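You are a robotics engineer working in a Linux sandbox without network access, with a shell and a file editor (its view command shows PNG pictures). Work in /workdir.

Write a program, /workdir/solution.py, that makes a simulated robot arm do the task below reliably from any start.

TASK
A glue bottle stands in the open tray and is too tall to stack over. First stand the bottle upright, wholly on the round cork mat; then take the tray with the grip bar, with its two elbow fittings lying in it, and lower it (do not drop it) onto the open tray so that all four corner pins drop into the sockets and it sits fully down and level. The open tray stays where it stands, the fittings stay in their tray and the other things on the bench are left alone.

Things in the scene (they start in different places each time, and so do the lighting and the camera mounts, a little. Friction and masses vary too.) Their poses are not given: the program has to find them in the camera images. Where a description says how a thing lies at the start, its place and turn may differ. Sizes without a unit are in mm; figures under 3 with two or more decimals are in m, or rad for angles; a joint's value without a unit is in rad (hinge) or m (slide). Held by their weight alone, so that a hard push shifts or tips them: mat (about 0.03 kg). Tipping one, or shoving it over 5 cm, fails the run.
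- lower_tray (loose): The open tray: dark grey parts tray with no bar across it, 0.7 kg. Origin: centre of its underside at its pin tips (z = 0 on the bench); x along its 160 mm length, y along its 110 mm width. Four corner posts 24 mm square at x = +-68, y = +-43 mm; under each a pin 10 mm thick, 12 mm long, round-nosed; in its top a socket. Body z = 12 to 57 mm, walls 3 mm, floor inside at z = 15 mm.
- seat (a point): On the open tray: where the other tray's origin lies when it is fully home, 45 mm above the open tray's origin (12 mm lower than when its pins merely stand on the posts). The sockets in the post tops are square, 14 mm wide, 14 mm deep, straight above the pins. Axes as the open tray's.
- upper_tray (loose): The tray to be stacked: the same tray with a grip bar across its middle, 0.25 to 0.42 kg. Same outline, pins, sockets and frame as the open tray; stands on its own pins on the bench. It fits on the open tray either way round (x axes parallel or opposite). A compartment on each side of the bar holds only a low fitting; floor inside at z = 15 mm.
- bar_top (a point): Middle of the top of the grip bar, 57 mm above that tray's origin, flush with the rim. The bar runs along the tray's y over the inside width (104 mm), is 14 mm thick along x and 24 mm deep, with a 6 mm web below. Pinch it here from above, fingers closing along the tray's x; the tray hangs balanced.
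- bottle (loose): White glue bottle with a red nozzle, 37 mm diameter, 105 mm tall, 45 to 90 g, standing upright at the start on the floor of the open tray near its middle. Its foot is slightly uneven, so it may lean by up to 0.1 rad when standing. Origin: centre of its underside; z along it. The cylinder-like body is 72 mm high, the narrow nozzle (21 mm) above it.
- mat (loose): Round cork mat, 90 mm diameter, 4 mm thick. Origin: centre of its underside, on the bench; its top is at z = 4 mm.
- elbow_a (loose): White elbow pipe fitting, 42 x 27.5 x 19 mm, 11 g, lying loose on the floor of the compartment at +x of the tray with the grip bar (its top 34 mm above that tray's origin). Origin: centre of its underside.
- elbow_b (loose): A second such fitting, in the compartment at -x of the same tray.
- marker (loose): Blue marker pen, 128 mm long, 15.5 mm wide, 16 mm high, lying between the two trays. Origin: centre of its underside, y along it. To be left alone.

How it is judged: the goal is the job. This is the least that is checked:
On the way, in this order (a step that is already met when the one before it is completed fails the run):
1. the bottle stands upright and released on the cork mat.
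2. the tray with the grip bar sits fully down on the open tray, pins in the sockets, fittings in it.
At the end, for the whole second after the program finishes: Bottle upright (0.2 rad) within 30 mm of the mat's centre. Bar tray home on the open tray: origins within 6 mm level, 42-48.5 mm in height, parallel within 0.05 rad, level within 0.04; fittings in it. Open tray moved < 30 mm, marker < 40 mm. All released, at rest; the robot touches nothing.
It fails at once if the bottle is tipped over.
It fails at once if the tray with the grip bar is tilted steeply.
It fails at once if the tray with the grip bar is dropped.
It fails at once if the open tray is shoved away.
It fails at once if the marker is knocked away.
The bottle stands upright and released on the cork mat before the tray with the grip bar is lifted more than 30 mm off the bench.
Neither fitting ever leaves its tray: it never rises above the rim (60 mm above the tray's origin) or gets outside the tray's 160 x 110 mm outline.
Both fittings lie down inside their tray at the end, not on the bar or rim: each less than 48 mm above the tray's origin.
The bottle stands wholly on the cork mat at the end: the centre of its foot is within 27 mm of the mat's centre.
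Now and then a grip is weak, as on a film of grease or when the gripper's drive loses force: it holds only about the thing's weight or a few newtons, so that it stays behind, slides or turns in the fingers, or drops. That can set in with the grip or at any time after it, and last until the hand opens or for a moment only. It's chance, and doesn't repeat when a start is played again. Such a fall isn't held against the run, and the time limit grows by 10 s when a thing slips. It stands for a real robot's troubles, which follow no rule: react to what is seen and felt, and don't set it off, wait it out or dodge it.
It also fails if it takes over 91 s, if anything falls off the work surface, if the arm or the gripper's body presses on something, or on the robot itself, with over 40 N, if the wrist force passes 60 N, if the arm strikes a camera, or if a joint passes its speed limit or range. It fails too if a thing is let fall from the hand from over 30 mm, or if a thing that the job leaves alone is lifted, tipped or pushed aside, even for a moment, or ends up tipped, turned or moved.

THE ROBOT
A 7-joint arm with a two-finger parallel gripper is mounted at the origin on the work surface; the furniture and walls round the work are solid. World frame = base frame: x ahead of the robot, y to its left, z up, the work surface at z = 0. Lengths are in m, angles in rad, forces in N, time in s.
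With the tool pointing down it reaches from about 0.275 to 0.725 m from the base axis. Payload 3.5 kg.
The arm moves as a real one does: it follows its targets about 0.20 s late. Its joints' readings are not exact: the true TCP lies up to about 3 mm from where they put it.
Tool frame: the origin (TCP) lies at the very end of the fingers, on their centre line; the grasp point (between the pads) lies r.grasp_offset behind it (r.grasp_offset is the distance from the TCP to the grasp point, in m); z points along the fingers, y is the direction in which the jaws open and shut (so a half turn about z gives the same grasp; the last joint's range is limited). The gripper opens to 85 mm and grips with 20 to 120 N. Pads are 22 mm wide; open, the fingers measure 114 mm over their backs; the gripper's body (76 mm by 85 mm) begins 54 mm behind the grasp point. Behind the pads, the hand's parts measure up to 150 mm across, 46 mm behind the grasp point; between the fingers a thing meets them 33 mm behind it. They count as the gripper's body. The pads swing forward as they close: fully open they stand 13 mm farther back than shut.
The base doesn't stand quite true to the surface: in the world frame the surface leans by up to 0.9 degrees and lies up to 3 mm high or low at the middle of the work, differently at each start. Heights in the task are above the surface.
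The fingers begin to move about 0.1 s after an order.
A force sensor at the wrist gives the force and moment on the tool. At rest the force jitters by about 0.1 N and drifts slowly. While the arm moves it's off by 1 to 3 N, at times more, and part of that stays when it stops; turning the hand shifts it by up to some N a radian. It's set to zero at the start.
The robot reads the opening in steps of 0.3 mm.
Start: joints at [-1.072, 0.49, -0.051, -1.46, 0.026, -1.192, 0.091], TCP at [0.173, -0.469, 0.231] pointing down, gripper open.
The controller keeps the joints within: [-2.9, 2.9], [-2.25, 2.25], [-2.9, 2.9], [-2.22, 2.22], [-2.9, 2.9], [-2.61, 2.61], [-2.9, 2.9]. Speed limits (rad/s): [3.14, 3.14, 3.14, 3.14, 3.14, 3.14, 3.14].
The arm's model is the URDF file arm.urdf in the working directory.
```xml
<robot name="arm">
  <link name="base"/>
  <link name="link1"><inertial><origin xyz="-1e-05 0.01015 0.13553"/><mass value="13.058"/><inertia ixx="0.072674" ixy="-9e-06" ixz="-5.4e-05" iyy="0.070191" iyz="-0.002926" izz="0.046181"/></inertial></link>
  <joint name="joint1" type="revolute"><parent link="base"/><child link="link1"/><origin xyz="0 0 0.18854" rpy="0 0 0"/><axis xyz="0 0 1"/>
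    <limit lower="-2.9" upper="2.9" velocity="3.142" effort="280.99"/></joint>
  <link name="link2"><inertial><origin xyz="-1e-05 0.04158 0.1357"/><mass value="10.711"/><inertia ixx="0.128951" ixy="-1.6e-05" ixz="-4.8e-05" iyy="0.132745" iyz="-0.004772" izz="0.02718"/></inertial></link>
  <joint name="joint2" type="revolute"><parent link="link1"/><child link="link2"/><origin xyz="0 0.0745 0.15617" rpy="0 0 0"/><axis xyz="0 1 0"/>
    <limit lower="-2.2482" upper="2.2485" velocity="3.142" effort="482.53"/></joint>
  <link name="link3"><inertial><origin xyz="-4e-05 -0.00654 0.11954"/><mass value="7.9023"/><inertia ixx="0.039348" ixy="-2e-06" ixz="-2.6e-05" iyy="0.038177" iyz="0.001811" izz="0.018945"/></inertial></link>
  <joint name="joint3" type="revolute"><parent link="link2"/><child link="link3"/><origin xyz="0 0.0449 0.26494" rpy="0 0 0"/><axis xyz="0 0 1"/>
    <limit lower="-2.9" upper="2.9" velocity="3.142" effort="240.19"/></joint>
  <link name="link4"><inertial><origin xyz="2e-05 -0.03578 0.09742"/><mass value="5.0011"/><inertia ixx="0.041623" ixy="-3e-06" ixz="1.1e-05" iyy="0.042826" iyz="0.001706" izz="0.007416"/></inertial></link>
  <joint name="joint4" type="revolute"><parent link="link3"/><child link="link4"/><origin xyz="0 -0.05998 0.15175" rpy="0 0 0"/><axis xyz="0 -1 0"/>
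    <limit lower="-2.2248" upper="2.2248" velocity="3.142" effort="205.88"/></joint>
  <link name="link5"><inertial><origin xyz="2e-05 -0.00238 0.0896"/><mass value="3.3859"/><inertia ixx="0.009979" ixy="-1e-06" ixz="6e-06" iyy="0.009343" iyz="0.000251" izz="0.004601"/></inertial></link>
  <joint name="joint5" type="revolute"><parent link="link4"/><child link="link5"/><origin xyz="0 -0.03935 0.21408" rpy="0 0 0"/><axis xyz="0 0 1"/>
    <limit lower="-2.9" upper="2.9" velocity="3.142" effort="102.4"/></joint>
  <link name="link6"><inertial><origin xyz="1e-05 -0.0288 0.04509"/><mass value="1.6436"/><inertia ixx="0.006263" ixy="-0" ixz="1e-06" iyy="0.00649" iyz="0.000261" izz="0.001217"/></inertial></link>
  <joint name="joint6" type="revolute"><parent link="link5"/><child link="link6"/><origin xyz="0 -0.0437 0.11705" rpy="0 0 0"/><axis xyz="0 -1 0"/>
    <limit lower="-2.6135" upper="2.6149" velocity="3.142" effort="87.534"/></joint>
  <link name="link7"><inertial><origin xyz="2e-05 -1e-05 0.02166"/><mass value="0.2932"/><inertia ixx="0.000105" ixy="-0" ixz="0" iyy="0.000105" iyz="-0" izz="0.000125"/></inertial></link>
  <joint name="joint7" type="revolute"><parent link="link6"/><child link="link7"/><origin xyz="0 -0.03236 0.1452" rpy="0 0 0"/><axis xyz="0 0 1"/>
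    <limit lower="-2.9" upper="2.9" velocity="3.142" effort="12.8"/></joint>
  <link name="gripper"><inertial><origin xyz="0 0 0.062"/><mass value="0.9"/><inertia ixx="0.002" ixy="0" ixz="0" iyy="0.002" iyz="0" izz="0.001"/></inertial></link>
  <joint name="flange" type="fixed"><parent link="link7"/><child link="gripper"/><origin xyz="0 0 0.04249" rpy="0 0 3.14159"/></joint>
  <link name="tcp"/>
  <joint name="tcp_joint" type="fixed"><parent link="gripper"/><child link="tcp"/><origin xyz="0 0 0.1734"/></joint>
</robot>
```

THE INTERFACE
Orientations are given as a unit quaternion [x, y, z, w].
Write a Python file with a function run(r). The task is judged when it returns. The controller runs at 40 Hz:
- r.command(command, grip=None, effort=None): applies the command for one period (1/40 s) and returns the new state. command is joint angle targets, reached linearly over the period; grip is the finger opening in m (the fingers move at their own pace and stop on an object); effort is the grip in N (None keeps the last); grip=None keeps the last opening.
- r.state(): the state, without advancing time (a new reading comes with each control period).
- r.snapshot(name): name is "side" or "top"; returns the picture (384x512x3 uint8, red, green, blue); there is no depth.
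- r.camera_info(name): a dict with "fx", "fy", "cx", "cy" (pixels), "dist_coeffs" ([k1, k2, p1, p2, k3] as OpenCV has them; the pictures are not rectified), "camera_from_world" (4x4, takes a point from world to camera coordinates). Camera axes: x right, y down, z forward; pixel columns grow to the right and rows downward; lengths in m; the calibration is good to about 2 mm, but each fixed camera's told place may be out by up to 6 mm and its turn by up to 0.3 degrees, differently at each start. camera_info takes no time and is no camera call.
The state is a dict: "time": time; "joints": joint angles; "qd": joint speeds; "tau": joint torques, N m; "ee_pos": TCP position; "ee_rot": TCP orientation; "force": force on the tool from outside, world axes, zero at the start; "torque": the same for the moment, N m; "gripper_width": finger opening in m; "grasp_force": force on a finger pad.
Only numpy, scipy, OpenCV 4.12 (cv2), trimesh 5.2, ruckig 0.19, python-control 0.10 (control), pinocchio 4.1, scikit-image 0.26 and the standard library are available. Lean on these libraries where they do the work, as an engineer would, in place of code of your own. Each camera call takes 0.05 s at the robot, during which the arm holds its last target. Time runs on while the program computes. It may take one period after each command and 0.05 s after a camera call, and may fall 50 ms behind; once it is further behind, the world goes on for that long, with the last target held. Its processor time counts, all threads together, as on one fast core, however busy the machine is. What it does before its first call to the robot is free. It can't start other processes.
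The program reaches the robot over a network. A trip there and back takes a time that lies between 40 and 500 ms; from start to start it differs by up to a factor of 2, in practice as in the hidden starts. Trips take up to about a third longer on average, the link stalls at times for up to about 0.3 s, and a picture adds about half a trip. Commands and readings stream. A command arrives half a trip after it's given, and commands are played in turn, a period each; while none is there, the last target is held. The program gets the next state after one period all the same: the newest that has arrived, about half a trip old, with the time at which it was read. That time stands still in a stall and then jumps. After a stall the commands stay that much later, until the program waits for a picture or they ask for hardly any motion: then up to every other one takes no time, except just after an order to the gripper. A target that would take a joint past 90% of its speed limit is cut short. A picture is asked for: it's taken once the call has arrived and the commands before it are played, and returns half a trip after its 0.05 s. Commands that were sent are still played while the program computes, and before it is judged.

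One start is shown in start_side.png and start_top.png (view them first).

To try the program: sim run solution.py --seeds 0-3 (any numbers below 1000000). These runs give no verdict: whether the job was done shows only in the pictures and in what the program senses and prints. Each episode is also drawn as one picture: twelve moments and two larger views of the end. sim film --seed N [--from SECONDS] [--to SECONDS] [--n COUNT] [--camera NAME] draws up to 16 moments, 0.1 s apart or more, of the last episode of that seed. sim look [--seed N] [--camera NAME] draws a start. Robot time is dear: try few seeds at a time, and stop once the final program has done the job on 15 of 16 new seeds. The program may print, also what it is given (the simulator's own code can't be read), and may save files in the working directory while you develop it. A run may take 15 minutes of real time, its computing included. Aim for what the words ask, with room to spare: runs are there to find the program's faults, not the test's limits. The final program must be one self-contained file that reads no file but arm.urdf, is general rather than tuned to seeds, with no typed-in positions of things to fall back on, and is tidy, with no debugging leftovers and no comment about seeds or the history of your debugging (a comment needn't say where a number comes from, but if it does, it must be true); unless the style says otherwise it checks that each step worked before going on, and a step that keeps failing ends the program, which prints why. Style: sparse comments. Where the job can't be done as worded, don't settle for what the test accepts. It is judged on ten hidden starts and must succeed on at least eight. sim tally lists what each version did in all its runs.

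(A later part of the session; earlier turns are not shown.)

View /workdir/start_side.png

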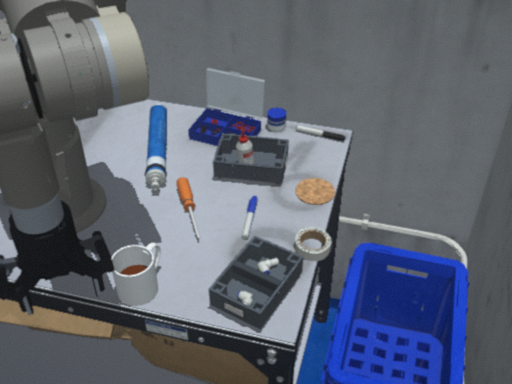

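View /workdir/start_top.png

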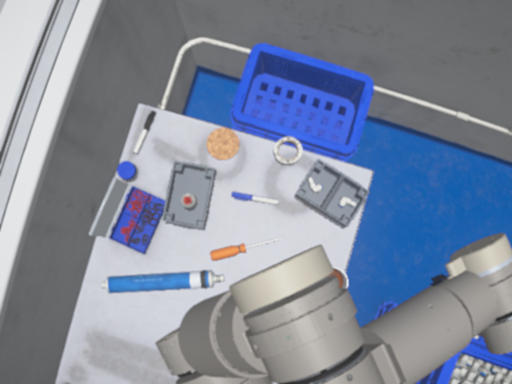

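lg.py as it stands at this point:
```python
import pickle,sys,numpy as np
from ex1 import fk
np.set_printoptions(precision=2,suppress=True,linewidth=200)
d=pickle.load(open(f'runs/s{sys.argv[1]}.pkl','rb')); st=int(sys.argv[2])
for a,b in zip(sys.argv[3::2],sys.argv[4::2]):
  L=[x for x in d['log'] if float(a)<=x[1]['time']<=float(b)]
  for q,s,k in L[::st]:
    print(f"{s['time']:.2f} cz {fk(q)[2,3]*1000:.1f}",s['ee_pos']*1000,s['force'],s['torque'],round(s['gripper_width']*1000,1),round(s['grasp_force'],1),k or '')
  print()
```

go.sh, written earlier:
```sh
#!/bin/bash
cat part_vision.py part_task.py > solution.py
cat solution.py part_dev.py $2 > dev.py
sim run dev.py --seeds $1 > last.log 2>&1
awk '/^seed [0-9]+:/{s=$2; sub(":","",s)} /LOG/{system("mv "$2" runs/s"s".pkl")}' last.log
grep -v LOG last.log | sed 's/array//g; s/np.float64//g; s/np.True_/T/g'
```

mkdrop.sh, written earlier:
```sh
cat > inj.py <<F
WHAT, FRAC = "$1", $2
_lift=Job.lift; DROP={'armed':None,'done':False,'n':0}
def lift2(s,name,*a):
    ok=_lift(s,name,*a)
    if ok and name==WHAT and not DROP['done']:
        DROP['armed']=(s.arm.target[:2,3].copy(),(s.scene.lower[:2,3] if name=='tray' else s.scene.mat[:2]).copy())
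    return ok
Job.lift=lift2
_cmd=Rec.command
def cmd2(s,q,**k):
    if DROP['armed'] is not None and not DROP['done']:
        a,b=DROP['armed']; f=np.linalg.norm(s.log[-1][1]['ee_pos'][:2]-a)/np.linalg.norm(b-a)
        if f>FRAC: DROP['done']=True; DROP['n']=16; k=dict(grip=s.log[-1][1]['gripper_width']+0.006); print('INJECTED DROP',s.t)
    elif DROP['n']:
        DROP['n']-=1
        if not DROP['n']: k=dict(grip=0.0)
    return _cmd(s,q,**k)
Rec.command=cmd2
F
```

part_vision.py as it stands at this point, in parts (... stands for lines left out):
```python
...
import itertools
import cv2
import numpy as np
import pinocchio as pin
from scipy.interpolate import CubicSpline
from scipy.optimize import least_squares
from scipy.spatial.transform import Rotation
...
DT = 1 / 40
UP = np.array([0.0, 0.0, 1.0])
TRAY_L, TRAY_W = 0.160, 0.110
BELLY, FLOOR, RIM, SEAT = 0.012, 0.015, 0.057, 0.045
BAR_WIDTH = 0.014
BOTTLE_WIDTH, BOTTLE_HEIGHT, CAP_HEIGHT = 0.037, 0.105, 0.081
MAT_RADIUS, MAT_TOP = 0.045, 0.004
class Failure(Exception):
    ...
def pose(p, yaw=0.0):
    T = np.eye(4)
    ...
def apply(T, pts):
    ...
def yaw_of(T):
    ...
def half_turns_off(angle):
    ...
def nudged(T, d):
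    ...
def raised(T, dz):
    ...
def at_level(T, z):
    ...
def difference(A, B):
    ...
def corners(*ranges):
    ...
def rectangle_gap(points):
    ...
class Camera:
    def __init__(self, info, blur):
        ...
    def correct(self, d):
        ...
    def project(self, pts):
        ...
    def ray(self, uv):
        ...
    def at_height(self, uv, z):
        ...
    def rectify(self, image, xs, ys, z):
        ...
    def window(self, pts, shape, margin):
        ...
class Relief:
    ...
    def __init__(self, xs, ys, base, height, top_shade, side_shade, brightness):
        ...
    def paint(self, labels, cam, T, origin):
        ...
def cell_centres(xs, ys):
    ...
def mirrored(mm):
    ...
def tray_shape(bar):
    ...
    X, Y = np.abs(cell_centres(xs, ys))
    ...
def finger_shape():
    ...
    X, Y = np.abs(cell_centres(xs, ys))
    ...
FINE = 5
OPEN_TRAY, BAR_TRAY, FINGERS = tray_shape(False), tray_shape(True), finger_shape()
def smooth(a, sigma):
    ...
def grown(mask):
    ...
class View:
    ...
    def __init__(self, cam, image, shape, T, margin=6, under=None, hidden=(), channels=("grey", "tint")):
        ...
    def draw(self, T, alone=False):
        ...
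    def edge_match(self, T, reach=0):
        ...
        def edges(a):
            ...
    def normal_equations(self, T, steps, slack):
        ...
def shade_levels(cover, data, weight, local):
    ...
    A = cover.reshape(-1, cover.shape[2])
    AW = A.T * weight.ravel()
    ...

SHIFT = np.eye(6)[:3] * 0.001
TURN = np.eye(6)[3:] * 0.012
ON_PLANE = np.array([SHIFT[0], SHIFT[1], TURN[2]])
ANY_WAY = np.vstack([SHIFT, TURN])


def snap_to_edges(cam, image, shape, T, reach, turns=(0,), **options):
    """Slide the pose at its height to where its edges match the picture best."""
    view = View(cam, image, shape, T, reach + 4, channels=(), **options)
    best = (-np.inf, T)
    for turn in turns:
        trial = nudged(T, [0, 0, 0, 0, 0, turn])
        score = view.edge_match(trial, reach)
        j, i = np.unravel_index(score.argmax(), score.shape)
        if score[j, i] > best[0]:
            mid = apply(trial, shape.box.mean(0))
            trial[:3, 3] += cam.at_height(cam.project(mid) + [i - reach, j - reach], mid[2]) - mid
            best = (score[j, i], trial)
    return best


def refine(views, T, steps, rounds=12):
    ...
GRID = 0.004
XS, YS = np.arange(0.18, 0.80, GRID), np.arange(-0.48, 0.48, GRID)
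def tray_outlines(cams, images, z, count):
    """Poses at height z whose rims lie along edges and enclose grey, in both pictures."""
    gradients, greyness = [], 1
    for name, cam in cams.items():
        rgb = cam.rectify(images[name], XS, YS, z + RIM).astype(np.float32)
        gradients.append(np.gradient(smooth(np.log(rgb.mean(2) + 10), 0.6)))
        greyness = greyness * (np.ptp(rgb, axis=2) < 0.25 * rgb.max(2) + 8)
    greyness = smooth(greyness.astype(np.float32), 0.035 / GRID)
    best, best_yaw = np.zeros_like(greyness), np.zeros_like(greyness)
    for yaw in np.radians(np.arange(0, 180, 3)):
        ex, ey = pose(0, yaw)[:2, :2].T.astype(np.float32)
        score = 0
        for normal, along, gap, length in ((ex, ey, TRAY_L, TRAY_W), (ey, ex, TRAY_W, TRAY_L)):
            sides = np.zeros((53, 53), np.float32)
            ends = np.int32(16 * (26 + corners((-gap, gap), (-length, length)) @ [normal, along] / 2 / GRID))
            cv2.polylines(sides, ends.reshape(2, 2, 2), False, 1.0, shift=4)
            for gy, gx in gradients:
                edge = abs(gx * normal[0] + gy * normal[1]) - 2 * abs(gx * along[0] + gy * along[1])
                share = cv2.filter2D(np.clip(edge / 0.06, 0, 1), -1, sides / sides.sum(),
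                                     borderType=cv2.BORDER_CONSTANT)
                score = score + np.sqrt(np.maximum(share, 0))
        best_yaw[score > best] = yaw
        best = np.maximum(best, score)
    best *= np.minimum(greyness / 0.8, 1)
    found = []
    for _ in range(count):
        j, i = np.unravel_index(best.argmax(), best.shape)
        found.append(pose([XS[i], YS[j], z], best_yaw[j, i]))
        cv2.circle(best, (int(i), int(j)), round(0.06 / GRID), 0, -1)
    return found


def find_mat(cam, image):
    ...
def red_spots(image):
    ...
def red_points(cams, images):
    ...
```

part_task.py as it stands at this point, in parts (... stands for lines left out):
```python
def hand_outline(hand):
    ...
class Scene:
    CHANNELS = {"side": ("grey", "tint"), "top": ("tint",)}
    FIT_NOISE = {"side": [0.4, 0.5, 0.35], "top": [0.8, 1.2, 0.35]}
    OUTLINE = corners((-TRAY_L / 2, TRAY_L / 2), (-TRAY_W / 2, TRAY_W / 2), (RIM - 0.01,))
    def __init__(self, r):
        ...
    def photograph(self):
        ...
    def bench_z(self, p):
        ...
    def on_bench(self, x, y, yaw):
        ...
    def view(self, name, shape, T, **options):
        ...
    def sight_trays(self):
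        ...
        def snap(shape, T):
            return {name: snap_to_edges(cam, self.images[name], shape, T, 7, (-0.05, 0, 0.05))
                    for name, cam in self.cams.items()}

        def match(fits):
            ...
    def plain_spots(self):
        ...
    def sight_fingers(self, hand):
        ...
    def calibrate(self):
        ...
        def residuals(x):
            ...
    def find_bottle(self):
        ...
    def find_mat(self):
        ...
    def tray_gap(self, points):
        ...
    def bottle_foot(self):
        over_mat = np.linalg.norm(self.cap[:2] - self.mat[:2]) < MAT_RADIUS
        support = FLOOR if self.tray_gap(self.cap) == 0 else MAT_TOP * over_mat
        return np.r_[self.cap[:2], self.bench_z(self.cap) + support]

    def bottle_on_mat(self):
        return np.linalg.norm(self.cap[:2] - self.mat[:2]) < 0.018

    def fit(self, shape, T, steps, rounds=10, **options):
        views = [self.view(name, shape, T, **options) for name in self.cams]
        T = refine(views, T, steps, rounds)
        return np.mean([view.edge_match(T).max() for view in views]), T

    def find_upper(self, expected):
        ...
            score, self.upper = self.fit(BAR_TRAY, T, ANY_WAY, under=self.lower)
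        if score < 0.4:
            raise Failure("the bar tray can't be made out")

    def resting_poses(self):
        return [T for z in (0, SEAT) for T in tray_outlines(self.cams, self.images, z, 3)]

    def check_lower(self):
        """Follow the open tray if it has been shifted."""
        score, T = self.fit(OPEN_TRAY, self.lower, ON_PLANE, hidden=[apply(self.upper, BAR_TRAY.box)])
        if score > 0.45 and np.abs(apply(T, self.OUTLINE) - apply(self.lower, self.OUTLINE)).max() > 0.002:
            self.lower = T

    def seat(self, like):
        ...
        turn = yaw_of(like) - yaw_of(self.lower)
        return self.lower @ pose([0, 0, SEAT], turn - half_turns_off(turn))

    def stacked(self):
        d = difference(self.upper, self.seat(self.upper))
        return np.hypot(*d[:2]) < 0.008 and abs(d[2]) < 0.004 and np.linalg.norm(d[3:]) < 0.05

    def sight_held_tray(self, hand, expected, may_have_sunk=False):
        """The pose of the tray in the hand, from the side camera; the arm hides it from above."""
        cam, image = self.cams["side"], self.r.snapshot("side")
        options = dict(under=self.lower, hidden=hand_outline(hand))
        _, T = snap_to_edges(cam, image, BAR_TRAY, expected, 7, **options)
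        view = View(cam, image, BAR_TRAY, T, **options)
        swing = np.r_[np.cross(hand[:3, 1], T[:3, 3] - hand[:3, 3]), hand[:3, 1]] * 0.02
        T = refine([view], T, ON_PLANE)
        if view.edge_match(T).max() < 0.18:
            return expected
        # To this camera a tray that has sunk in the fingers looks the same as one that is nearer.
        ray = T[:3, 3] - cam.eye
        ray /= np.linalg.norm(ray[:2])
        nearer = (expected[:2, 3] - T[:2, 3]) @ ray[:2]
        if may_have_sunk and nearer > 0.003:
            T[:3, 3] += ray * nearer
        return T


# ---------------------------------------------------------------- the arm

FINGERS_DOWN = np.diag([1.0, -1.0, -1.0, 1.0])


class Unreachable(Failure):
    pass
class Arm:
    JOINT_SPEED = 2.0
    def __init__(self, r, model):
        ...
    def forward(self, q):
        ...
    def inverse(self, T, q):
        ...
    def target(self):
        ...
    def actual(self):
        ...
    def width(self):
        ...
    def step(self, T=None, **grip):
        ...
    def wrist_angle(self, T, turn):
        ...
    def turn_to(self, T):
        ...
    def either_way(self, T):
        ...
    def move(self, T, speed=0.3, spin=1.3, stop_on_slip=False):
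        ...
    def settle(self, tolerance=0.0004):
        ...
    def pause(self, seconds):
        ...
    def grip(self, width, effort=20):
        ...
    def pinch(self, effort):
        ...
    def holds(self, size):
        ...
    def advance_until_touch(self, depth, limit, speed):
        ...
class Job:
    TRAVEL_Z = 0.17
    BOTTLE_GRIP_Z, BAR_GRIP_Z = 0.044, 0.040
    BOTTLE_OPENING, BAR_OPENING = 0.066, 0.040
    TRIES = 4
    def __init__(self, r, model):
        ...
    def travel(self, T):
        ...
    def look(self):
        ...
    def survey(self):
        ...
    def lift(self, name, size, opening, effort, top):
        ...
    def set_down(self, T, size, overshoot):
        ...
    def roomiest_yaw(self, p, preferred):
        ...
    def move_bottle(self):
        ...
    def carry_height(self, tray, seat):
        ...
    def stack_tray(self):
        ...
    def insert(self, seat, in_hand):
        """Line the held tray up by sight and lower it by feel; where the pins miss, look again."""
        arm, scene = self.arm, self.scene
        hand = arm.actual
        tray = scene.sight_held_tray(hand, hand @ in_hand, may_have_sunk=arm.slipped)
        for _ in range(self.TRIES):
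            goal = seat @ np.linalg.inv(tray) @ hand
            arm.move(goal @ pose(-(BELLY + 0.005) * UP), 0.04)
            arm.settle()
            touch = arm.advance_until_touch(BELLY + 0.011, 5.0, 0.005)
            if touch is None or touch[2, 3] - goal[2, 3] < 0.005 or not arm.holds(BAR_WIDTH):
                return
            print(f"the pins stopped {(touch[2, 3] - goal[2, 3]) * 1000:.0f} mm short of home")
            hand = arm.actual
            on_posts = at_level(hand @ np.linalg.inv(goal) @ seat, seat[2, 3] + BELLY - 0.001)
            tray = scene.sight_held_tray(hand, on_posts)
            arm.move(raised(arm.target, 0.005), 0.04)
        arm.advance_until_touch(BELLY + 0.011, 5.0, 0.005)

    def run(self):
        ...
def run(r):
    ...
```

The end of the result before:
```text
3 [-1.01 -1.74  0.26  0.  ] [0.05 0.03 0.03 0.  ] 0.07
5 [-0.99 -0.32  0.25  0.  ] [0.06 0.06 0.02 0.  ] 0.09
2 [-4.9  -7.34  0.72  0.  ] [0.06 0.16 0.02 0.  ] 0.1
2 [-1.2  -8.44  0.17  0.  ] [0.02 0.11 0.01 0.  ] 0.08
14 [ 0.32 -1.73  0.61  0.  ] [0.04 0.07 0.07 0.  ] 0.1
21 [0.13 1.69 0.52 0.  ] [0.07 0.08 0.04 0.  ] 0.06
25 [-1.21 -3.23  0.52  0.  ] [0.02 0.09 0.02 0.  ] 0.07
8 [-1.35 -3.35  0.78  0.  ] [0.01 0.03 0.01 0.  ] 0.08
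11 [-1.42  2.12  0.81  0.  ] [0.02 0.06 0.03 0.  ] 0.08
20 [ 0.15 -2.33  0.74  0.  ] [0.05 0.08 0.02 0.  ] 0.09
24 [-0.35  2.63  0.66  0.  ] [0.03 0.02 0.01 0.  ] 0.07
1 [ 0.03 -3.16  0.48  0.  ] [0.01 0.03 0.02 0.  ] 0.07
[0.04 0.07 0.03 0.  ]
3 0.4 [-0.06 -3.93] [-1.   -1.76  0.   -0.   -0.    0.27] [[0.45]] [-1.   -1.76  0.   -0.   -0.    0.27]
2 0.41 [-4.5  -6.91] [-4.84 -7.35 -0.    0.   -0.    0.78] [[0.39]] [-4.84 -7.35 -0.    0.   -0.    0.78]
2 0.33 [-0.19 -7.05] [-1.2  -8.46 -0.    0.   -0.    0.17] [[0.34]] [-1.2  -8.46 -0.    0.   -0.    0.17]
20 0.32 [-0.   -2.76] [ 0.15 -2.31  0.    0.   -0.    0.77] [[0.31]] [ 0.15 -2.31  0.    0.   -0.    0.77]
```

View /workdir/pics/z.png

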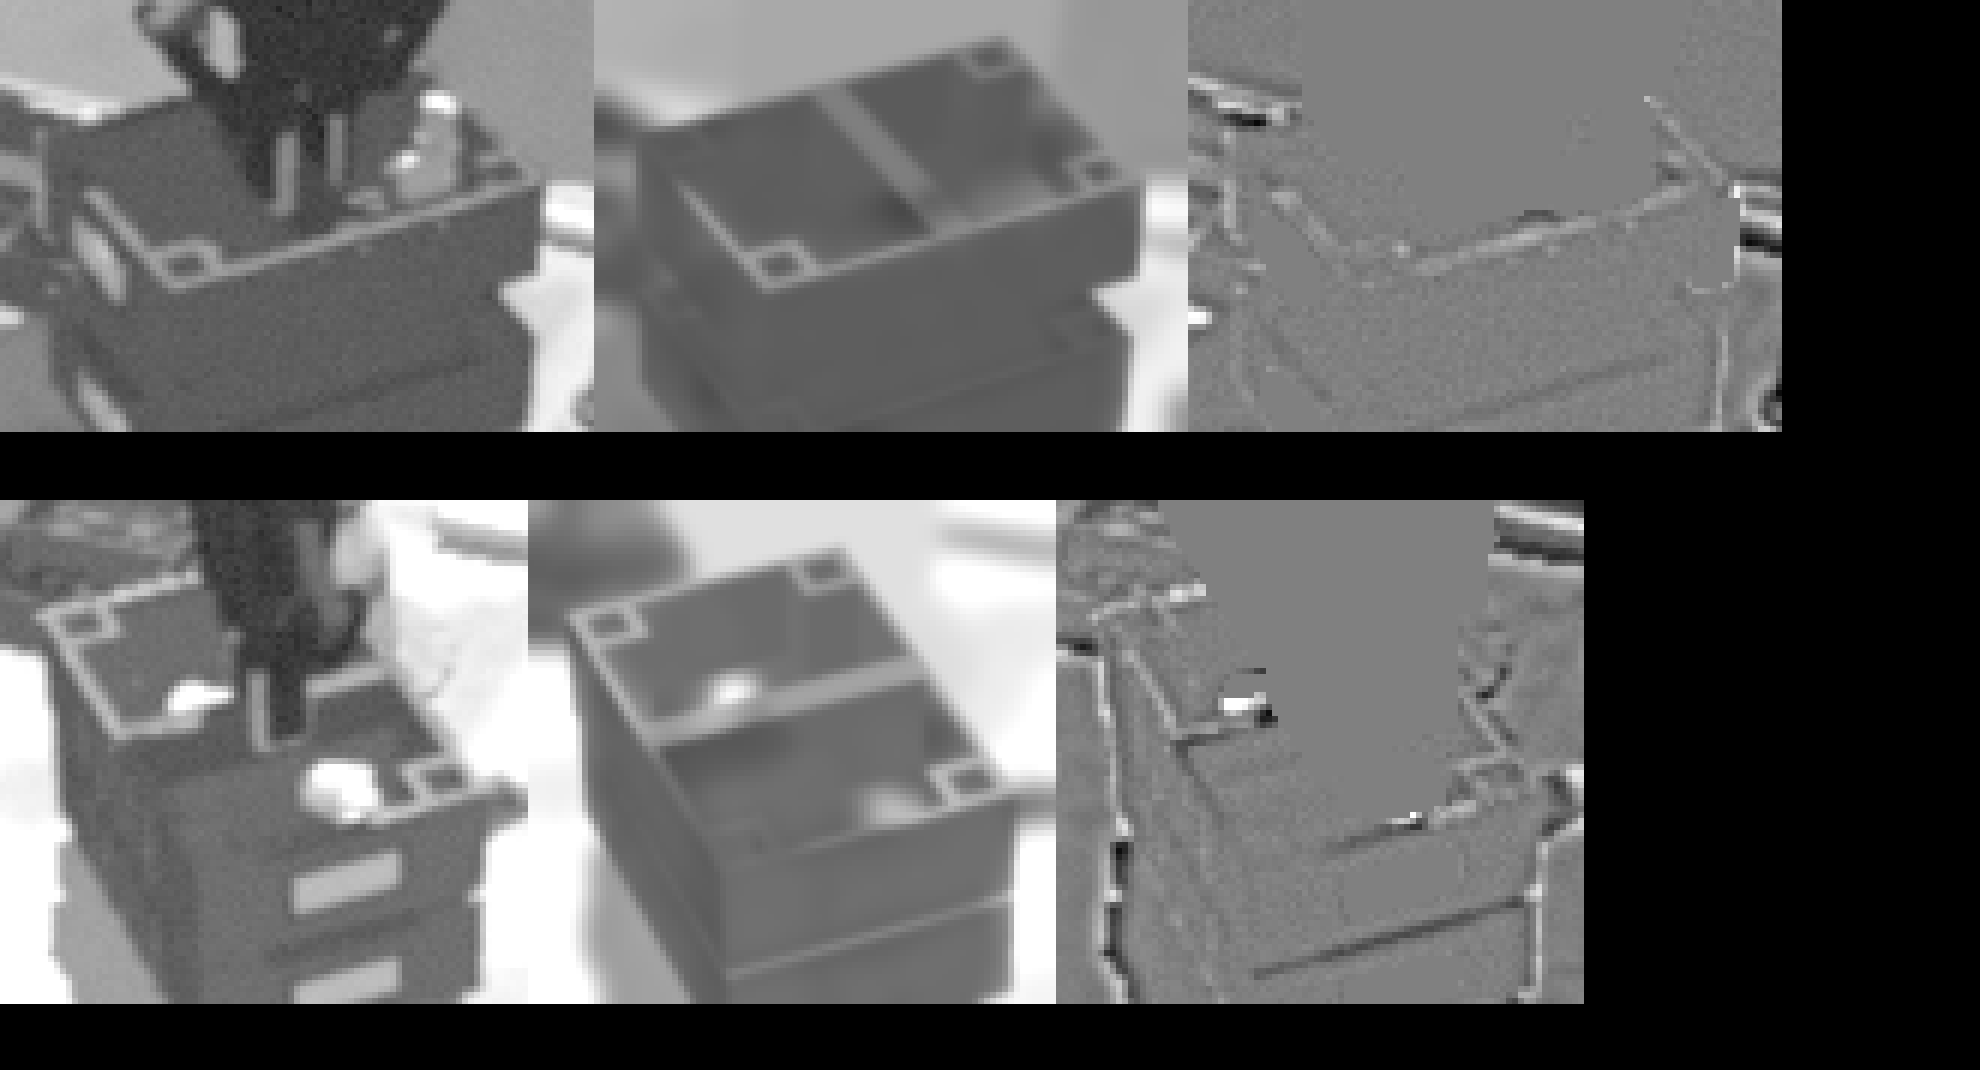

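```bash
cd /workdir; python3 - <<'E'
s=open('part_vision.py').read()
def rep(a,b):
    global s
    assert s.count(a)==1,a
    s=s.replace(a,b)
rep('''reach, turns=(0,), **options):
    """Slide the pose at its height to where its edges match the picture best."""''','''reach, nudges=np.zeros((1, 6)), **options):
    """Slide the pose at its height, with each nudge in turn, to where its edges match the picture best."""''')
rep('''    for turn in turns:
        trial = nudged(T, [0, 0, 0, 0, 0, turn])
''','''    for nudge in nudges:
        trial = nudged(T, nudge)
''')
rep('''enclose grey, in both pictures."""''','''enclose grey, in these cameras' pictures."""''')
open('part_vision.py','w').write(s)
s=open('part_task.py').read()
rep("T, 7, (-0.05, 0, 0.05))","T, 7, np.outer((-4, 0, 4), TURN[2]))")
a=s.index("    def fit(self"); b=s.index("    def check_lower")
s=s[:a]+'''    def fit(self, shape, T, steps, **options):
        views = [self.view(name, shape, T, **options) for name in self.cams]
        T = refine(views, T, steps)
        return np.mean([view.edge_match(T).max() for view in views]), T

    def find_upper(self, expected):
        """The bar tray: where it is expected, or else wherever it came to rest."""
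        score, self.upper = self.fit(BAR_TRAY, expected, ANY_WAY, under=self.lower)
        if score > 0.65 or score > 0.4 and self.stacked():
            return
        fits = [self.fit(BAR_TRAY, T, ANY_WAY, under=self.lower) for T in self.resting_poses()]
        fits = [fit for fit in fits if not self.inside_lower(fit[1])] + [(score, self.upper)]
        score, self.upper = self.fit(BAR_TRAY, max(fits, key=lambda fit: fit[0])[1], ANY_WAY, under=self.lower)
        if score < 0.35:
            raise Failure("the bar tray can't be made out")

    def inside_lower(self, T):
        p = apply(np.linalg.inv(self.lower), T[:3, 3])
        return rectangle_gap(p) == 0 and p[2] < 0.02

    def resting_poses(self):
        """Rough poses for a fallen tray: outlines from above, with heights and tilts from the side."""
        top, side = self.cams["top"], self.cams["side"]
        reach, tilts, poses = 16, np.linspace(-0.45, 0.45, 7), []
        for flat in tray_outlines({"top": top}, self.images, 0.025, 4):
            middle = apply(flat, RIM * UP)
            points = np.array([top.at_height(top.project(middle), RIM + z) for z in np.arange(-0.006, 0.066, 0.003)])
            u, v = np.int32(np.round(side.project(points) - side.project(middle)).clip(-reach, reach)).T + reach
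            view = View(side, self.images["side"], BAR_TRAY, flat, reach + 10, channels=())
            for tilt in corners(tilts, tilts, (0,)):
                T = flat.copy()
                T[:3, :3] = flat[:3, :3] @ pin.exp3(tilt)
                T[:3, 3] = middle - RIM * T[:3, 2]
                scores = cv2.dilate(view.edge_match(T, reach), np.ones((3, 3)))[v, u]
                T[:3, 3] += points[scores.argmax()] - middle
                if not self.inside_lower(T):
                    poses.append((scores.max(), T))
        return [T for _, T in sorted(poses, key=lambda p: -p[0])[:4]]

'''+s[b:]
a=s.index("    def sight_held_tray"); b=s.index("# ---------------------------------------------------------------- the arm")
s=s[:a]+'''    def sight_held_tray(self, hand, expected, may_have_swung, may_have_sunk):
        """The pose of the tray in the hand, from the side camera; the arm hides it from above."""
        cam, image = self.cams["side"], self.r.snapshot("side")
        options = dict(under=self.lower, hidden=hand_outline(hand))
        swing = np.r_[np.cross(hand[:3, 1], expected[:3, 3] - hand[:3, 3]), hand[:3, 1]] * 0.02
        swings = np.outer(range(-12, 13, 3) if may_have_swung else [0], swing)
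        _, T = snap_to_edges(cam, image, BAR_TRAY, expected, 7, swings, **options)
        view = View(cam, image, BAR_TRAY, T, **options)
        T = refine([view], T, np.vstack([ON_PLANE, swing]) if may_have_swung else ON_PLANE)
        if view.edge_match(T).max() < 0.18:
            return expected
        # To this camera a tray that has sunk in the fingers looks the same as one that is nearer.
        grip = apply(T, RIM * UP)
        ray = (grip - cam.eye) / np.linalg.norm((grip - cam.eye)[:2])
        nearer = (apply(expected, RIM * UP) - grip)[:2] @ ray[:2]
        if may_have_sunk and nearer > 0.003:
            T[:3, 3] += ray * nearer
        return T


'''+s[b:]
rep("hand @ in_hand, may_have_sunk=arm.slipped)","hand @ in_hand, may_have_swung=arm.slipped, may_have_sunk=arm.slipped)")
rep("(hand, on_posts)","(hand, on_posts, may_have_swung=arm.slipped, may_have_sunk=False)")
open('part_task.py','w').write(s)
E
bash mkdrop.sh tray 0.5; ./go.sh 6,12 inj.py | cut -c1-200;  bash mkdrop.sh tray 0.78; ./go.sh 13 inj.py | cut -c1-200
```

```text
seed 6: ran (58.59 s, 4.31 s of it while the program computed)
  peaks (forces smoothed over 0.04 s; joint_speed as a share of its limit): {'wrist_N': 25.83, 'joint_speed': 0.53}
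  printed:
    [4.0-4.0] calibrate (T, ([-0.26,  0.18]), ([447.87,  46.19,   0.12]), ([ 428.36, -173.89,   -0.47]))
    [4.0-4.0] find_bottle [-125.31   -8.29   92.22]
    [8.4-9.1] pinch (35.6, 34.3, ([-1.42,  1.23,  4.9 ]))
    [13.5-17.7] advance_until_touch ('above end', (6.1), ([-5.53,  0.23, 18.1 ]))
    [17.7-17.7] calibrate (T, ([-0.49,  0.17]), ([447.68,  46.2 ,   0.14]), ([ 428.15, -173.96,   -0.34]))
    [21.6-21.6] find_bottle [-1.52 -4.04 78.14]
    [25.1-27.2] advance_until_touch None
    [27.2-27.2] carry_height 75
    [27.2-27.9] pinch (12.1, 68.4, ([-1.2 , -0.09,  4.72]))
    INJECTED DROP 30.8
    the grip on the tray gave way while carrying
    [35.3-35.3] fit (0.08, ([ -1.39, -10.18,   8.47,  -2.36,  -0.94,   0.48]))
    [35.3-35.3] fit (0.71, ([ -7.8 , -52.33,  -1.14,  -0.39,   0.09, -22.99]))
    [35.3-35.3] fit (0.71, ([ -7.81, -52.45,  -1.08,  -0.45,   0.12, -22.98]))
    [35.3-35.3] fit (0.71, ([ -7.83, -52.21,  -1.27,  -0.39,   0.15, -22.97]))
    [35.3-35.3] fit (0.25, ([-15.31, -85.83, -17.15, -27.59,  -0.18, -20.69]))
    [35.3-35.3] fit (0.71, ([ -7.84, -52.53,  -1.04,  -0.44,   0.13, -22.97]))
    [35.3-35.3] find_bottle [-1.54 -4.05 78.27]
    [35.3-35.3] fit (0.84, ([ -0.51,  -0.19, -45.  ,  -0.  ,  -0.  ,   0.1 ]))
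    [41.8-43.9] advance_until_touch None
    [43.9-43.9] carry_height 75
    [43.9-44.5] pinch (12.1, 68.4, ([-1.08,  3.15,  5.39]))
    [46.9-46.9] sight_held_tray [-0.07 -2.1  -0.    0.   -0.    0.48]
    [48.3-52.8] advance_until_touch ('above end', (5.5), ([-3.48,  1.09, 12.33]))
    [56.3-56.3] fit (0.79, ([-0.36, -1.12, -0.53, -0.43,  0.29,  0.08]))
    [56.3-56.3] find_bottle [-1.65 -4.01 78.21]
    done: the bottle stands on the mat and the bar tray is home
seed 12: ran (57.0 s, 4.98 s of it while the program computed)
  peaks (forces smoothed over 0.04 s; joint_speed as a share of its limit): {'wrist_N': 17.66, 'joint_speed': 0.45}
  printed:
    [4.0-4.0] calibrate (T, ([0.27, 0.03]), ([484.25,  72.64,  -0.6 ]), ([ 394.79, -230.96,   -1.2 ]))
    [4.0-4.0] find_bottle [-104.42  -89.07   89.61]
    [7.9-8.6] pinch (35.0, 34.8, ([-0.79,  0.39,  4.59]))
    [12.7-16.1] advance_until_touch ('above end', (7.1), ([-3.64,  1.47, 14.74]))
    [16.1-16.1] calibrate (T, ([0.29, 0.04]), ([484.27,  72.62,  -0.57]), ([ 394.81, -230.94,   -1.23]))
    [20.2-20.2] find_bottle [ 0.06  0.33 78.64]
    [23.4-25.4] advance_until_touch None
    [25.4-25.4] carry_height 74
    [25.4-26.0] pinch (12.1, 68.3, ([-0.84,  0.64,  3.81]))
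    INJECTED DROP 28.5833
    the grip on the tray gave way while carrying
    [33.2-33.2] fit (-0.02, ([ -2.95, -15.12,  10.6 ,   0.9 ,   1.2 ,   1.44]))
    [33.2-33.2] fit (0.79, ([-16.26, -61.42,  -0.57,  -0.3 ,  -0.24,  -8.43]))
    [33.2-33.2] fit (0.77, ([-16.62, -61.41,  -0.68,  -0.34,  -0.1 ,  -8.12]))
    [33.2-33.2] fit (0.66, ([-19.99, -60.5 ,   3.54,   1.62,   2.01,  -7.28]))
    [33.2-33.2] fit (0.78, ([-16.18, -60.78,  -1.07,  -0.19,  -0.3 ,  -8.42]))
    [33.2-33.2] fit (0.79, ([-16.3 , -61.56,  -0.42,  -0.3 ,  -0.2 ,  -8.4 ]))
    [33.2-33.2] find_bottle [-0.41  0.15 78.66]
    [33.2-33.2] fit (0.86, ([  0.59,   1.18, -45.  ,   0.  ,   0.  ,   0.47]))
    [40.6-42.6] advance_until_touch None
    [42.6-42.6] carry_height 74
    [42.6-43.2] pinch (12.1, 68.3, ([-1.78,  0.99,  4.37]))
    [45.5-45.5] sight_held_tray [ 0.24 -1.1   0.    0.   -0.    0.79]
    [46.9-51.6] advance_until_touch ('above end', (5.6), ([-1.81,  1.98, 12.38]))
    [55.0-55.0] fit (0.76, ([ 0.42, -0.9 , -0.48, -0.75, -0.2 , -0.41]))
    [55.0-55.0] find_bottle [-0.25  0.25 78.9 ]
    done: the bottle stands on the mat and the bar tray is home
seed 6 drawn, picture: /workdir/pics/film_46_6.png
seed 12 drawn, picture: /workdir/pics/film_46_12.png
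2 run
seed 13: ran (58.39 s, 1.73 s of it while the program computed)
  peaks (forces smoothed over 0.04 s; joint_speed as a share of its limit): {'wrist_N': 26.4, 'joint_speed': 0.65}
  printed:
    [4.0-4.0] calibrate (T, ([-0.18,  0.06]), ([474.62,  35.06,  -1.29]), ([ 425.07, -239.05,   -1.44]))
    [4.0-4.0] find_bottle [ -48.44 -112.86   89.61]
    [7.7-8.3] pinch (35.0, 34.6, ([-0.13, -0.05,  4.44]))
    [12.5-16.2] advance_until_touch ('above end', (7.4), ([-4.41,  0.87, 22.04]))
    [16.2-16.2] calibrate (T, ([-0.15,  0.14]), ([474.65,  34.98,  -1.15]), ([ 425.1 , -238.85,   -1.68]))
    [20.2-20.2] find_bottle [ 0.34 -0.43 79.89]
    [23.7-25.8] advance_until_touch None
    [25.8-25.8] carry_height 74
    [25.8-26.4] pinch (12.1, 68.3, ([0.69, 0.21, 3.72]))
    INJECTED DROP 29.3167
    the grip on the tray gave way while carrying
    [33.6-33.6] fit (0.71, ([ -1.15, -10.44,  11.2 ,   0.6 ,   0.44,   2.17]))
    [33.6-33.6] find_bottle [ 0.3  -0.47 80.16]
    [33.6-33.6] fit (0.72, ([  2.28,   0.94, -45.  ,  -0.  ,  -0.  ,  -0.74]))
    [37.9-40.1] advance_until_touch None
    [40.1-40.1] carry_height 85
    [40.1-40.7] pinch (12.1, 68.1, ([ 0.58, -0.34,  1.92]))
    the grip on the tray gave way while lifting
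    [41.2-41.8] advance_until_touch None
    [43.9-44.5] pinch (12.1, 68.3, ([ 0.77, -0.45,  1.86]))
    [47.0-47.0] sight_held_tray [-0.59  1.04 -0.   -0.    0.    0.62]
    [48.3-52.8] advance_until_touch ('above end', (5.9), ([-2.86, -0.26, 14.56]))
    [56.3-56.3] fit (0.78, ([-0.29, -0.96, -0.08,  0.21,  0.6 ,  0.4 ]))
    [56.3-56.3] find_bottle [ 0.34 -0.43 79.89]
    done: the bottle stands on the mat and the bar tray is home
seed 13 drawn, picture: /workdir/pics/film_47_13.png
1 run
```

```bash
cd /workdir; cat > inj2.py <<'E'
_ins=Job.insert
def ins2(s,seat,in_hand): return _ins(s,nudged(seat,[0.001,0.0045,0,0,0,0]),in_hand)
Job.insert=ins2
E
./go.sh 9 inj2.py | cut -c1-200; bash mkdrop.sh bottle 0.35; ./go.sh 7,16 inj.py | cut -c1-200
```

```text
seed 9: ran (48.85 s, 1.35 s of it while the program computed)
  peaks (forces smoothed over 0.04 s; joint_speed as a share of its limit): {'wrist_N': 19.82, 'joint_speed': 0.51}
  printed:
    [3.9-3.9] calibrate (T, ([-0.26,  0.09]), ([ 423.47, -149.88,   -3.42]), ([426.2 , 105.68,  -3.01]))
    [3.9-3.9] find_bottle [-146.19 -350.85   90.26]
    [8.1-8.7] pinch (35.0, 34.6, ([-0.95,  0.63,  3.91]))
    [14.8-18.6] advance_until_touch ('above end', (3.8), ([-2.91,  0.01, 12.77]))
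    [18.6-18.6] calibrate (T, ([-0.46, -0.29]), ([ 423.28, -150.86,   -2.48]), ([426.05, 106.08,  -3.78]))
    [22.8-22.8] find_bottle [ 0.94 -0.52 76.12]
    [27.3-29.3] advance_until_touch None
    [29.3-29.3] carry_height 73
    [29.3-30.0] pinch (12.1, 68.3, ([-1.25,  0.25,  3.7 ]))
    [33.6-33.6] sight_held_tray [ 0.19 -1.4  -0.   -0.    0.   -0.19]
    [34.9-37.3] advance_until_touch ('above end', (16.1), ([ 0.67, -2.22, -0.15]))
    the pins stopped 10 mm short of home
    [37.3-37.3] sight_held_tray [-1.78 -0.83  0.   -0.    0.    0.2 ]
    [38.8-42.9] advance_until_touch ('above end', (7.9), ([-3.73,  0.03, 15.41]))
    [46.6-46.6] fit (0.7, ([ 2.06,  5.86, -0.51, -0.11,  0.31,  0.72]))
    [46.6-46.6] find_bottle [ 0.92 -0.79 76.31]
    done: the bottle stands on the mat and the bar tray is home
seed 9 drawn, picture: /workdir/pics/film_48_9.png
1 run
seed 7: ran (55.38 s, 1.53 s of it while the program computed)
  peaks (forces smoothed over 0.04 s; joint_speed as a share of its limit): {'wrist_N': 21.15, 'joint_speed': 0.49}
  printed:
    [4.1-4.1] calibrate (T, ([0.32, 0.32]), ([ 404.84, -123.29,   -0.8 ]), ([421.3 , 138.07,   0.74]))
    [4.1-4.1] find_bottle [-155.78 -267.34   90.33]
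    [8.0-8.7] pinch (34.3, 34.6, ([-1.37,  0.66,  3.76]))
    INJECTED DROP 11.2667
    the grip on the bottle gave way while carrying
    [16.7-16.7] find_bottle [-49.8  -91.96  73.07]
    [21.4-22.0] pinch (35.3, 35.3, ([-0.82, -0.11,  4.88]))
    [26.2-29.6] advance_until_touch ('above end', (7.7), ([-3.99,  0.76, 16.32]))
    [29.6-29.6] calibrate (T, ([0.42, 0.44]), ([ 404.93, -122.97,   -1.09]), ([421.37, 137.91,   1.01]))
    [33.6-33.6] find_bottle [ 1.63 -0.89 78.36]
    [37.8-39.9] advance_until_touch None
    [39.9-39.9] carry_height 74
    [39.9-40.5] pinch (12.1, 68.4, ([-0.64, -0.12,  3.68]))
    [44.2-44.2] sight_held_tray [ 0.7  -0.35  0.   -0.    0.    0.64]
    [45.6-50.1] advance_until_touch ('above end', (4.9), ([-0.84,  0.25, 10.7 ]))
    [53.0-53.0] fit (0.79, ([ 0.75, -0.65, -0.43,  0.06, -0.1 , -0.38]))
    [53.0-53.0] find_bottle [ 1.69 -0.85 78.07]
    done: the bottle stands on the mat and the bar tray is home
seed 16: ran (18.55 s, 0.8 s of it while the program computed)
  peaks (forces smoothed over 0.04 s; joint_speed as a share of its limit): {'wrist_N': 6.7, 'joint_speed': 0.48}
  printed:
    [3.9-3.9] calibrate (T, ([ 0.07, -0.08]), ([ 424.21, -161.39,    0.15]), ([431.96,  80.26,  -0.17]))
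    [3.9-3.9] find_bottle [ -96.16 -282.44   93.56]
    [7.9-8.7] pinch (35.9, 34.1, ([-1.11,  2.6 ,  5.98]))
    INJECTED DROP 11.3833
    the grip on the bottle gave way while carrying
    stopped: no standing bottle is in sight; it may have fallen over
seed 7 drawn, picture: /workdir/pics/film_50_7.png
seed 16 drawn, picture: /workdir/pics/film_50_16.png
2 run
```

View /workdir/pics/film_50_16.png

```bash
cd /workdir; python3 lg.py 9 4 35.6 41; sim tally
```

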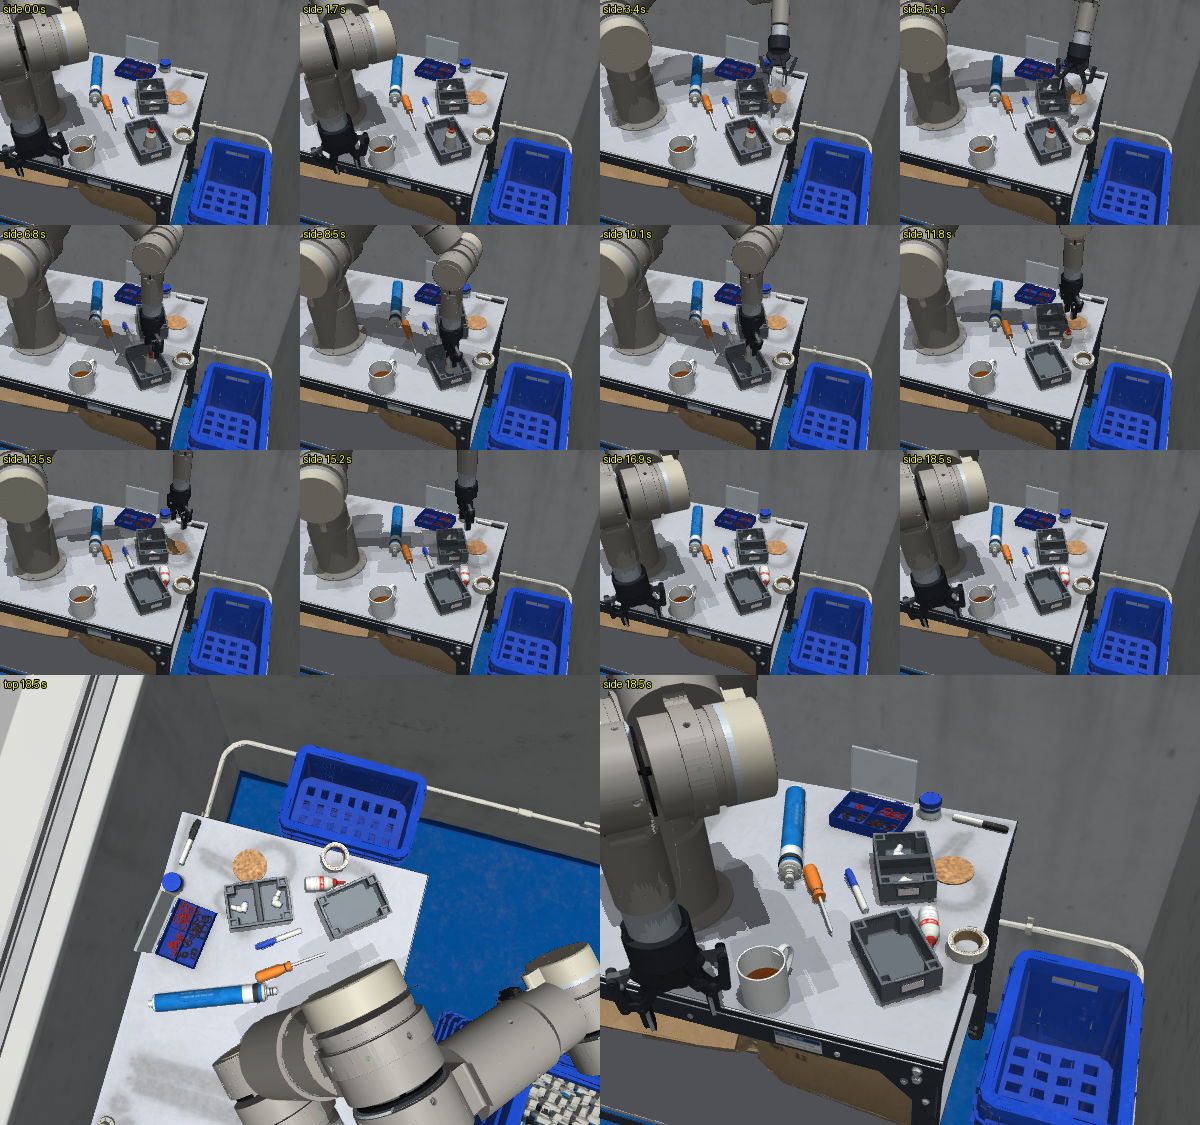

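```text
35.61 cz 96.8 [ 424.95 -144.33   98.19] [-1.15 -0.06 -2.98] [ 0.01  0.   -0.03] 12.1 68.3 
35.70 cz 96.3 [ 424.96 -144.33   97.77] [-0.77  0.17 -2.9 ] [ 0.02  0.   -0.03] 12.1 68.3 
35.80 cz 95.8 [ 424.95 -144.33   97.29] [-0.98  0.14 -2.69] [ 0.01 -0.   -0.02] 12.1 68.3 
35.91 cz 95.3 [ 424.95 -144.32   96.76] [-1.23  0.16 -2.85] [ 0.02 -0.   -0.01] 12.1 68.3 
36.01 cz 94.8 [ 424.95 -144.32   96.26] [-1.35  0.25 -2.9 ] [ 0.02  0.01 -0.02] 12.1 68.3 
36.09 cz 94.3 [ 424.95 -144.32   95.84] [-1.02 -0.01 -3.11] [0.01 0.   0.  ] 12.1 68.3 
36.17 cz 93.8 [ 424.95 -144.31   95.43] [-0.93  0.37 -2.89] [ 0.02  0.01 -0.02] 12.1 68.3 
36.31 cz 93.3 [ 424.95 -144.31   94.76] [-1.24  0.29 -2.87] [ 0.01  0.   -0.03] 12.1 68.3 
36.40 cz 92.8 [ 424.95 -144.31   94.31] [-0.92  0.08 -2.76] [-0.01 -0.01 -0.04] 12.1 68.3 
36.45 cz 92.3 [ 424.99 -144.33   94.08] [-1.32 -0.3  -2.23] [-0.02 -0.05 -0.02] 12.1 68.4 
36.45 cz 92.1 [ 424.99 -144.33   94.08] [-1.32 -0.3  -2.23] [-0.02 -0.05 -0.02] 12.1 68.4 
36.70 cz 91.7 [ 425.16 -144.59   93.12] [-1.12 -1.12 -0.13] [-0.28 -0.07 -0.03] 12.1 68.7 
36.81 cz 91.2 [ 425.17 -144.63   92.9 ] [-1.27 -1.3   1.1 ] [-0.35 -0.08 -0.01] 12.1 68.8 
36.89 cz 90.7 [ 425.18 -144.69   92.67] [-1.07 -1.8   2.18] [-0.44 -0.09  0.01] 12.1 68.9 
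36.99 cz 93.6 [ 425.19 -144.75   92.38] [-1.48 -2.08  4.29] [-0.49 -0.07  0.02] 12.1 69.2 
37.11 cz 93.6 [ 425.24 -144.89   91.93] [-1.42 -2.85  5.07] [-0.68 -0.13  0.04] 12.1 69.3 
37.21 cz 93.6 [ 425.24 -144.87   91.62] [-0.98 -3.1   2.81] [-0.72 -0.28  0.  ] 12.1 69.0 
37.29 cz 93.6 [ 425.09 -144.64   91.58] [ 0.83 -2.04  0.56] [-0.62 -0.56 -0.06] 12.1 68.7 
37.67 cz 93.7 [ 423.68 -143.96   92.83] [-0.77  0.19 -2.64] [-0.02 -0.02 -0.01] 12.1 68.3 
37.77 cz 94.8 [ 423.76 -143.98   92.98] [-1.09  0.24 -3.03] [ 0.02  0.01 -0.03] 12.1 68.3 
37.88 cz 96.9 [ 424.39 -144.05   93.31] [-0.74  0.22 -2.87] [0.02 0.01 0.01] 12.1 68.3 
37.98 cz 98.4 [ 424.5  -144.08   93.85] [-0.45  0.01 -2.82] [ 0.02  0.01 -0.02] 12.1 68.3 
38.08 cz 98.6 [ 424.59 -144.03   95.17] [-1.08  0.25 -2.88] [ 0.02  0.02 -0.01] 12.1 68.3 
38.17 cz 98.5 [ 424.88 -144.02   96.79] [-1.09  0.57 -3.07] [ 0.   -0.   -0.02] 12.1 68.3 
38.28 cz 98.0 [ 425.06 -144.03   98.05] [-0.95  0.35 -2.63] [ 0.03 -0.   -0.02] 12.1 68.3 
38.38 cz 97.6 [ 424.96 -144.15   98.3 ] [-0.87  0.19 -2.82] [ 0.01  0.   -0.02] 12.1 68.3 
38.48 cz 97.6 [ 425.34 -144.21   98.51] [-0.87 -0.06 -3.02] [ 0.02  0.04 -0.02] 12.1 68.3 
38.58 cz 97.6 [ 426.44 -144.09   98.9 ] [-0.97 -0.27 -3.13] [ 0.02 -0.01 -0.02] 12.1 68.3 
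38.67 cz 97.6 [ 426.92 -143.9    98.74] [-0.83  0.12 -2.94] [ 0.01 -0.01 -0.01] 12.1 68.3 
38.78 cz 97.6 [ 426.76 -143.75   98.09] [-0.81 -0.16 -2.9 ] [ 0.02  0.01 -0.02] 12.1 68.3 
38.88 cz 97.6 [ 426.7  -143.7    97.82] [-1.01  0.15 -3.21] [ 0.02 -0.01 -0.01] 12.1 68.3 
38.98 cz 97.6 [ 426.7  -143.7    97.71] [-1.05  0.13 -3.  ] [-0.01  0.   -0.  ] 12.1 68.3 
39.08 cz 97.1 [ 426.69 -143.7    97.65] [-0.81  0.18 -3.06] [ 0.01 -0.    0.  ] 12.1 68.3 
39.17 cz 96.6 [ 426.68 -143.69   97.62] [-0.8   0.18 -2.8 ] [ 0.01  0.01 -0.02] 12.1 68.3 
39.27 cz 96.1 [ 426.6  -143.68   97.46] [-0.82  0.19 -2.93] [ 0.01 -0.   -0.  ] 12.1 68.3 
39.38 cz 95.6 [ 426.43 -143.65   97.14] [-0.71  0.22 -2.76] [ 0.02  0.01 -0.04] 12.1 68.3 
39.47 cz 95.1 [ 426.56 -143.7    96.77] [-1.14  0.15 -2.82] [-0.01  0.   -0.02] 12.1 68.3 
39.58 cz 94.6 [ 427.07 -143.82   96.37] [-0.92  0.31 -2.9 ] [ 0.01  0.02 -0.02] 12.1 68.3 
39.68 cz 94.1 [ 427.42 -143.91   95.95] [-1.2   0.03 -2.77] [ 0.01  0.01 -0.  ] 12.1 68.3 
39.75 cz 93.8 [ 427.63 -143.97   95.69] [-0.93  0.3  -2.86] [ 0.03 -0.01 -0.03] 12.1 68.3 
39.88 cz 93.3 [ 427.08 -143.89   94.87] [-1.32  0.21 -3.03] [ 0.03 -0.01 -0.03] 12.1 68.3 
39.98 cz 92.8 [ 426.85 -143.86   94.29] [-1.    0.06 -2.74] [ 0.01 -0.01 -0.02] 12.1 68.3 
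40.08 cz 92.3 [ 426.81 -143.88   93.84] [-1.13  0.25 -2.86] [ 0.02 -0.01 -0.03] 12.1 68.3 
40.17 cz 91.8 [ 426.75 -143.89   93.39] [-0.98 -0.15 -3.01] [ 0.02  0.01 -0.02] 12.1 68.3 
40.27 cz 91.3 [ 426.7  -143.89   92.92] [-1.03  0.09 -2.59] [ 0.02  0.01 -0.02] 12.1 68.3 
40.33 cz 90.8 [ 426.68 -143.9    92.59] [-1.26 -0.1  -2.83] [ 0.02  0.01 -0.03] 12.1 68.3 
40.48 cz 90.3 [ 426.64 -143.96   91.89] [-1.34 -0.58 -2.3 ] [-0.09  0.04 -0.03] 12.1 68.4 
40.58 cz 89.8 [ 426.57 -143.93   91.46] [-1.4  -0.99 -2.12] [-0.24  0.12 -0.03] 12.1 68.4 
40.68 cz 89.3 [ 426.52 -143.98   91.  ] [-1.7 -1.6 -1.6] [-0.36  0.21 -0.  ] 12.1 68.5 
40.77 cz 88.8 [ 426.48 -144.02   90.58] [-1.89 -1.86 -1.2 ] [-0.45  0.27 -0.01] 12.1 68.6 
40.88 cz 88.3 [ 426.47 -143.94   90.04] [-2.12 -1.88 -1.74] [-0.47  0.27 -0.02] 12.1 68.5 
40.98 cz 87.8 [ 426.44 -143.89   89.44] [-2.2  -1.95 -1.91] [-0.44  0.27 -0.01] 12.1 68.5 

version 1, probe.py: 2 runs, on seeds 0-1; peak wrist force 0 N, highest fall 0 mm, largest shift of a thing to be left alone 0 mm
version 2, probe.py: 30 runs, on seeds 0-29; peak wrist force 0 N, highest fall 0 mm, largest shift of a thing to be left alone 0 mm
version 3, ex1.py: 1 runs, on seeds 1; peak wrist force 1 N, highest fall 0 mm, largest shift of a thing to be left alone 0 mm
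version 4, dev.py: 1 runs, on seeds 1; peak wrist force 25 N, highest fall 0 mm, largest shift of a thing to be left alone 0 mm
version 5, dev.py: 4 runs, on seeds 8,11,20,24; peak wrist force 24 N, highest fall 0 mm, largest shift of a thing to be left alone 0 mm
version 6, dev.py: 4 runs, on seeds 2,14,21,25; peak wrist force 21 N, highest fall 0 mm, largest shift of a thing to be left alone 0 mm
version 7, dev.py: 2 runs, on seeds 3,5; peak wrist force 19 N, highest fall 102 mm, largest shift of a thing to be left alone 40 mm
version 8, dev.py: 2 runs, on seeds 6,12; peak wrist force 26 N, highest fall 23 mm, largest shift of a thing to be left alone 2 mm
version 9, dev.py: 1 runs, on seeds 13; peak wrist force 26 N, highest fall 12 mm, largest shift of a thing to be left alone 1 mm
version 10, dev.py: 1 runs, on seeds 9; peak wrist force 20 N, highest fall 0 mm, largest shift of a thing to be left alone 4 mm
version 11, dev.py: 2 runs, on seeds 7,16; peak wrist force 21 N, highest fall 43 mm, largest shift of a thing to be left alone 15 mm
The program as it stands hasn't run.
```

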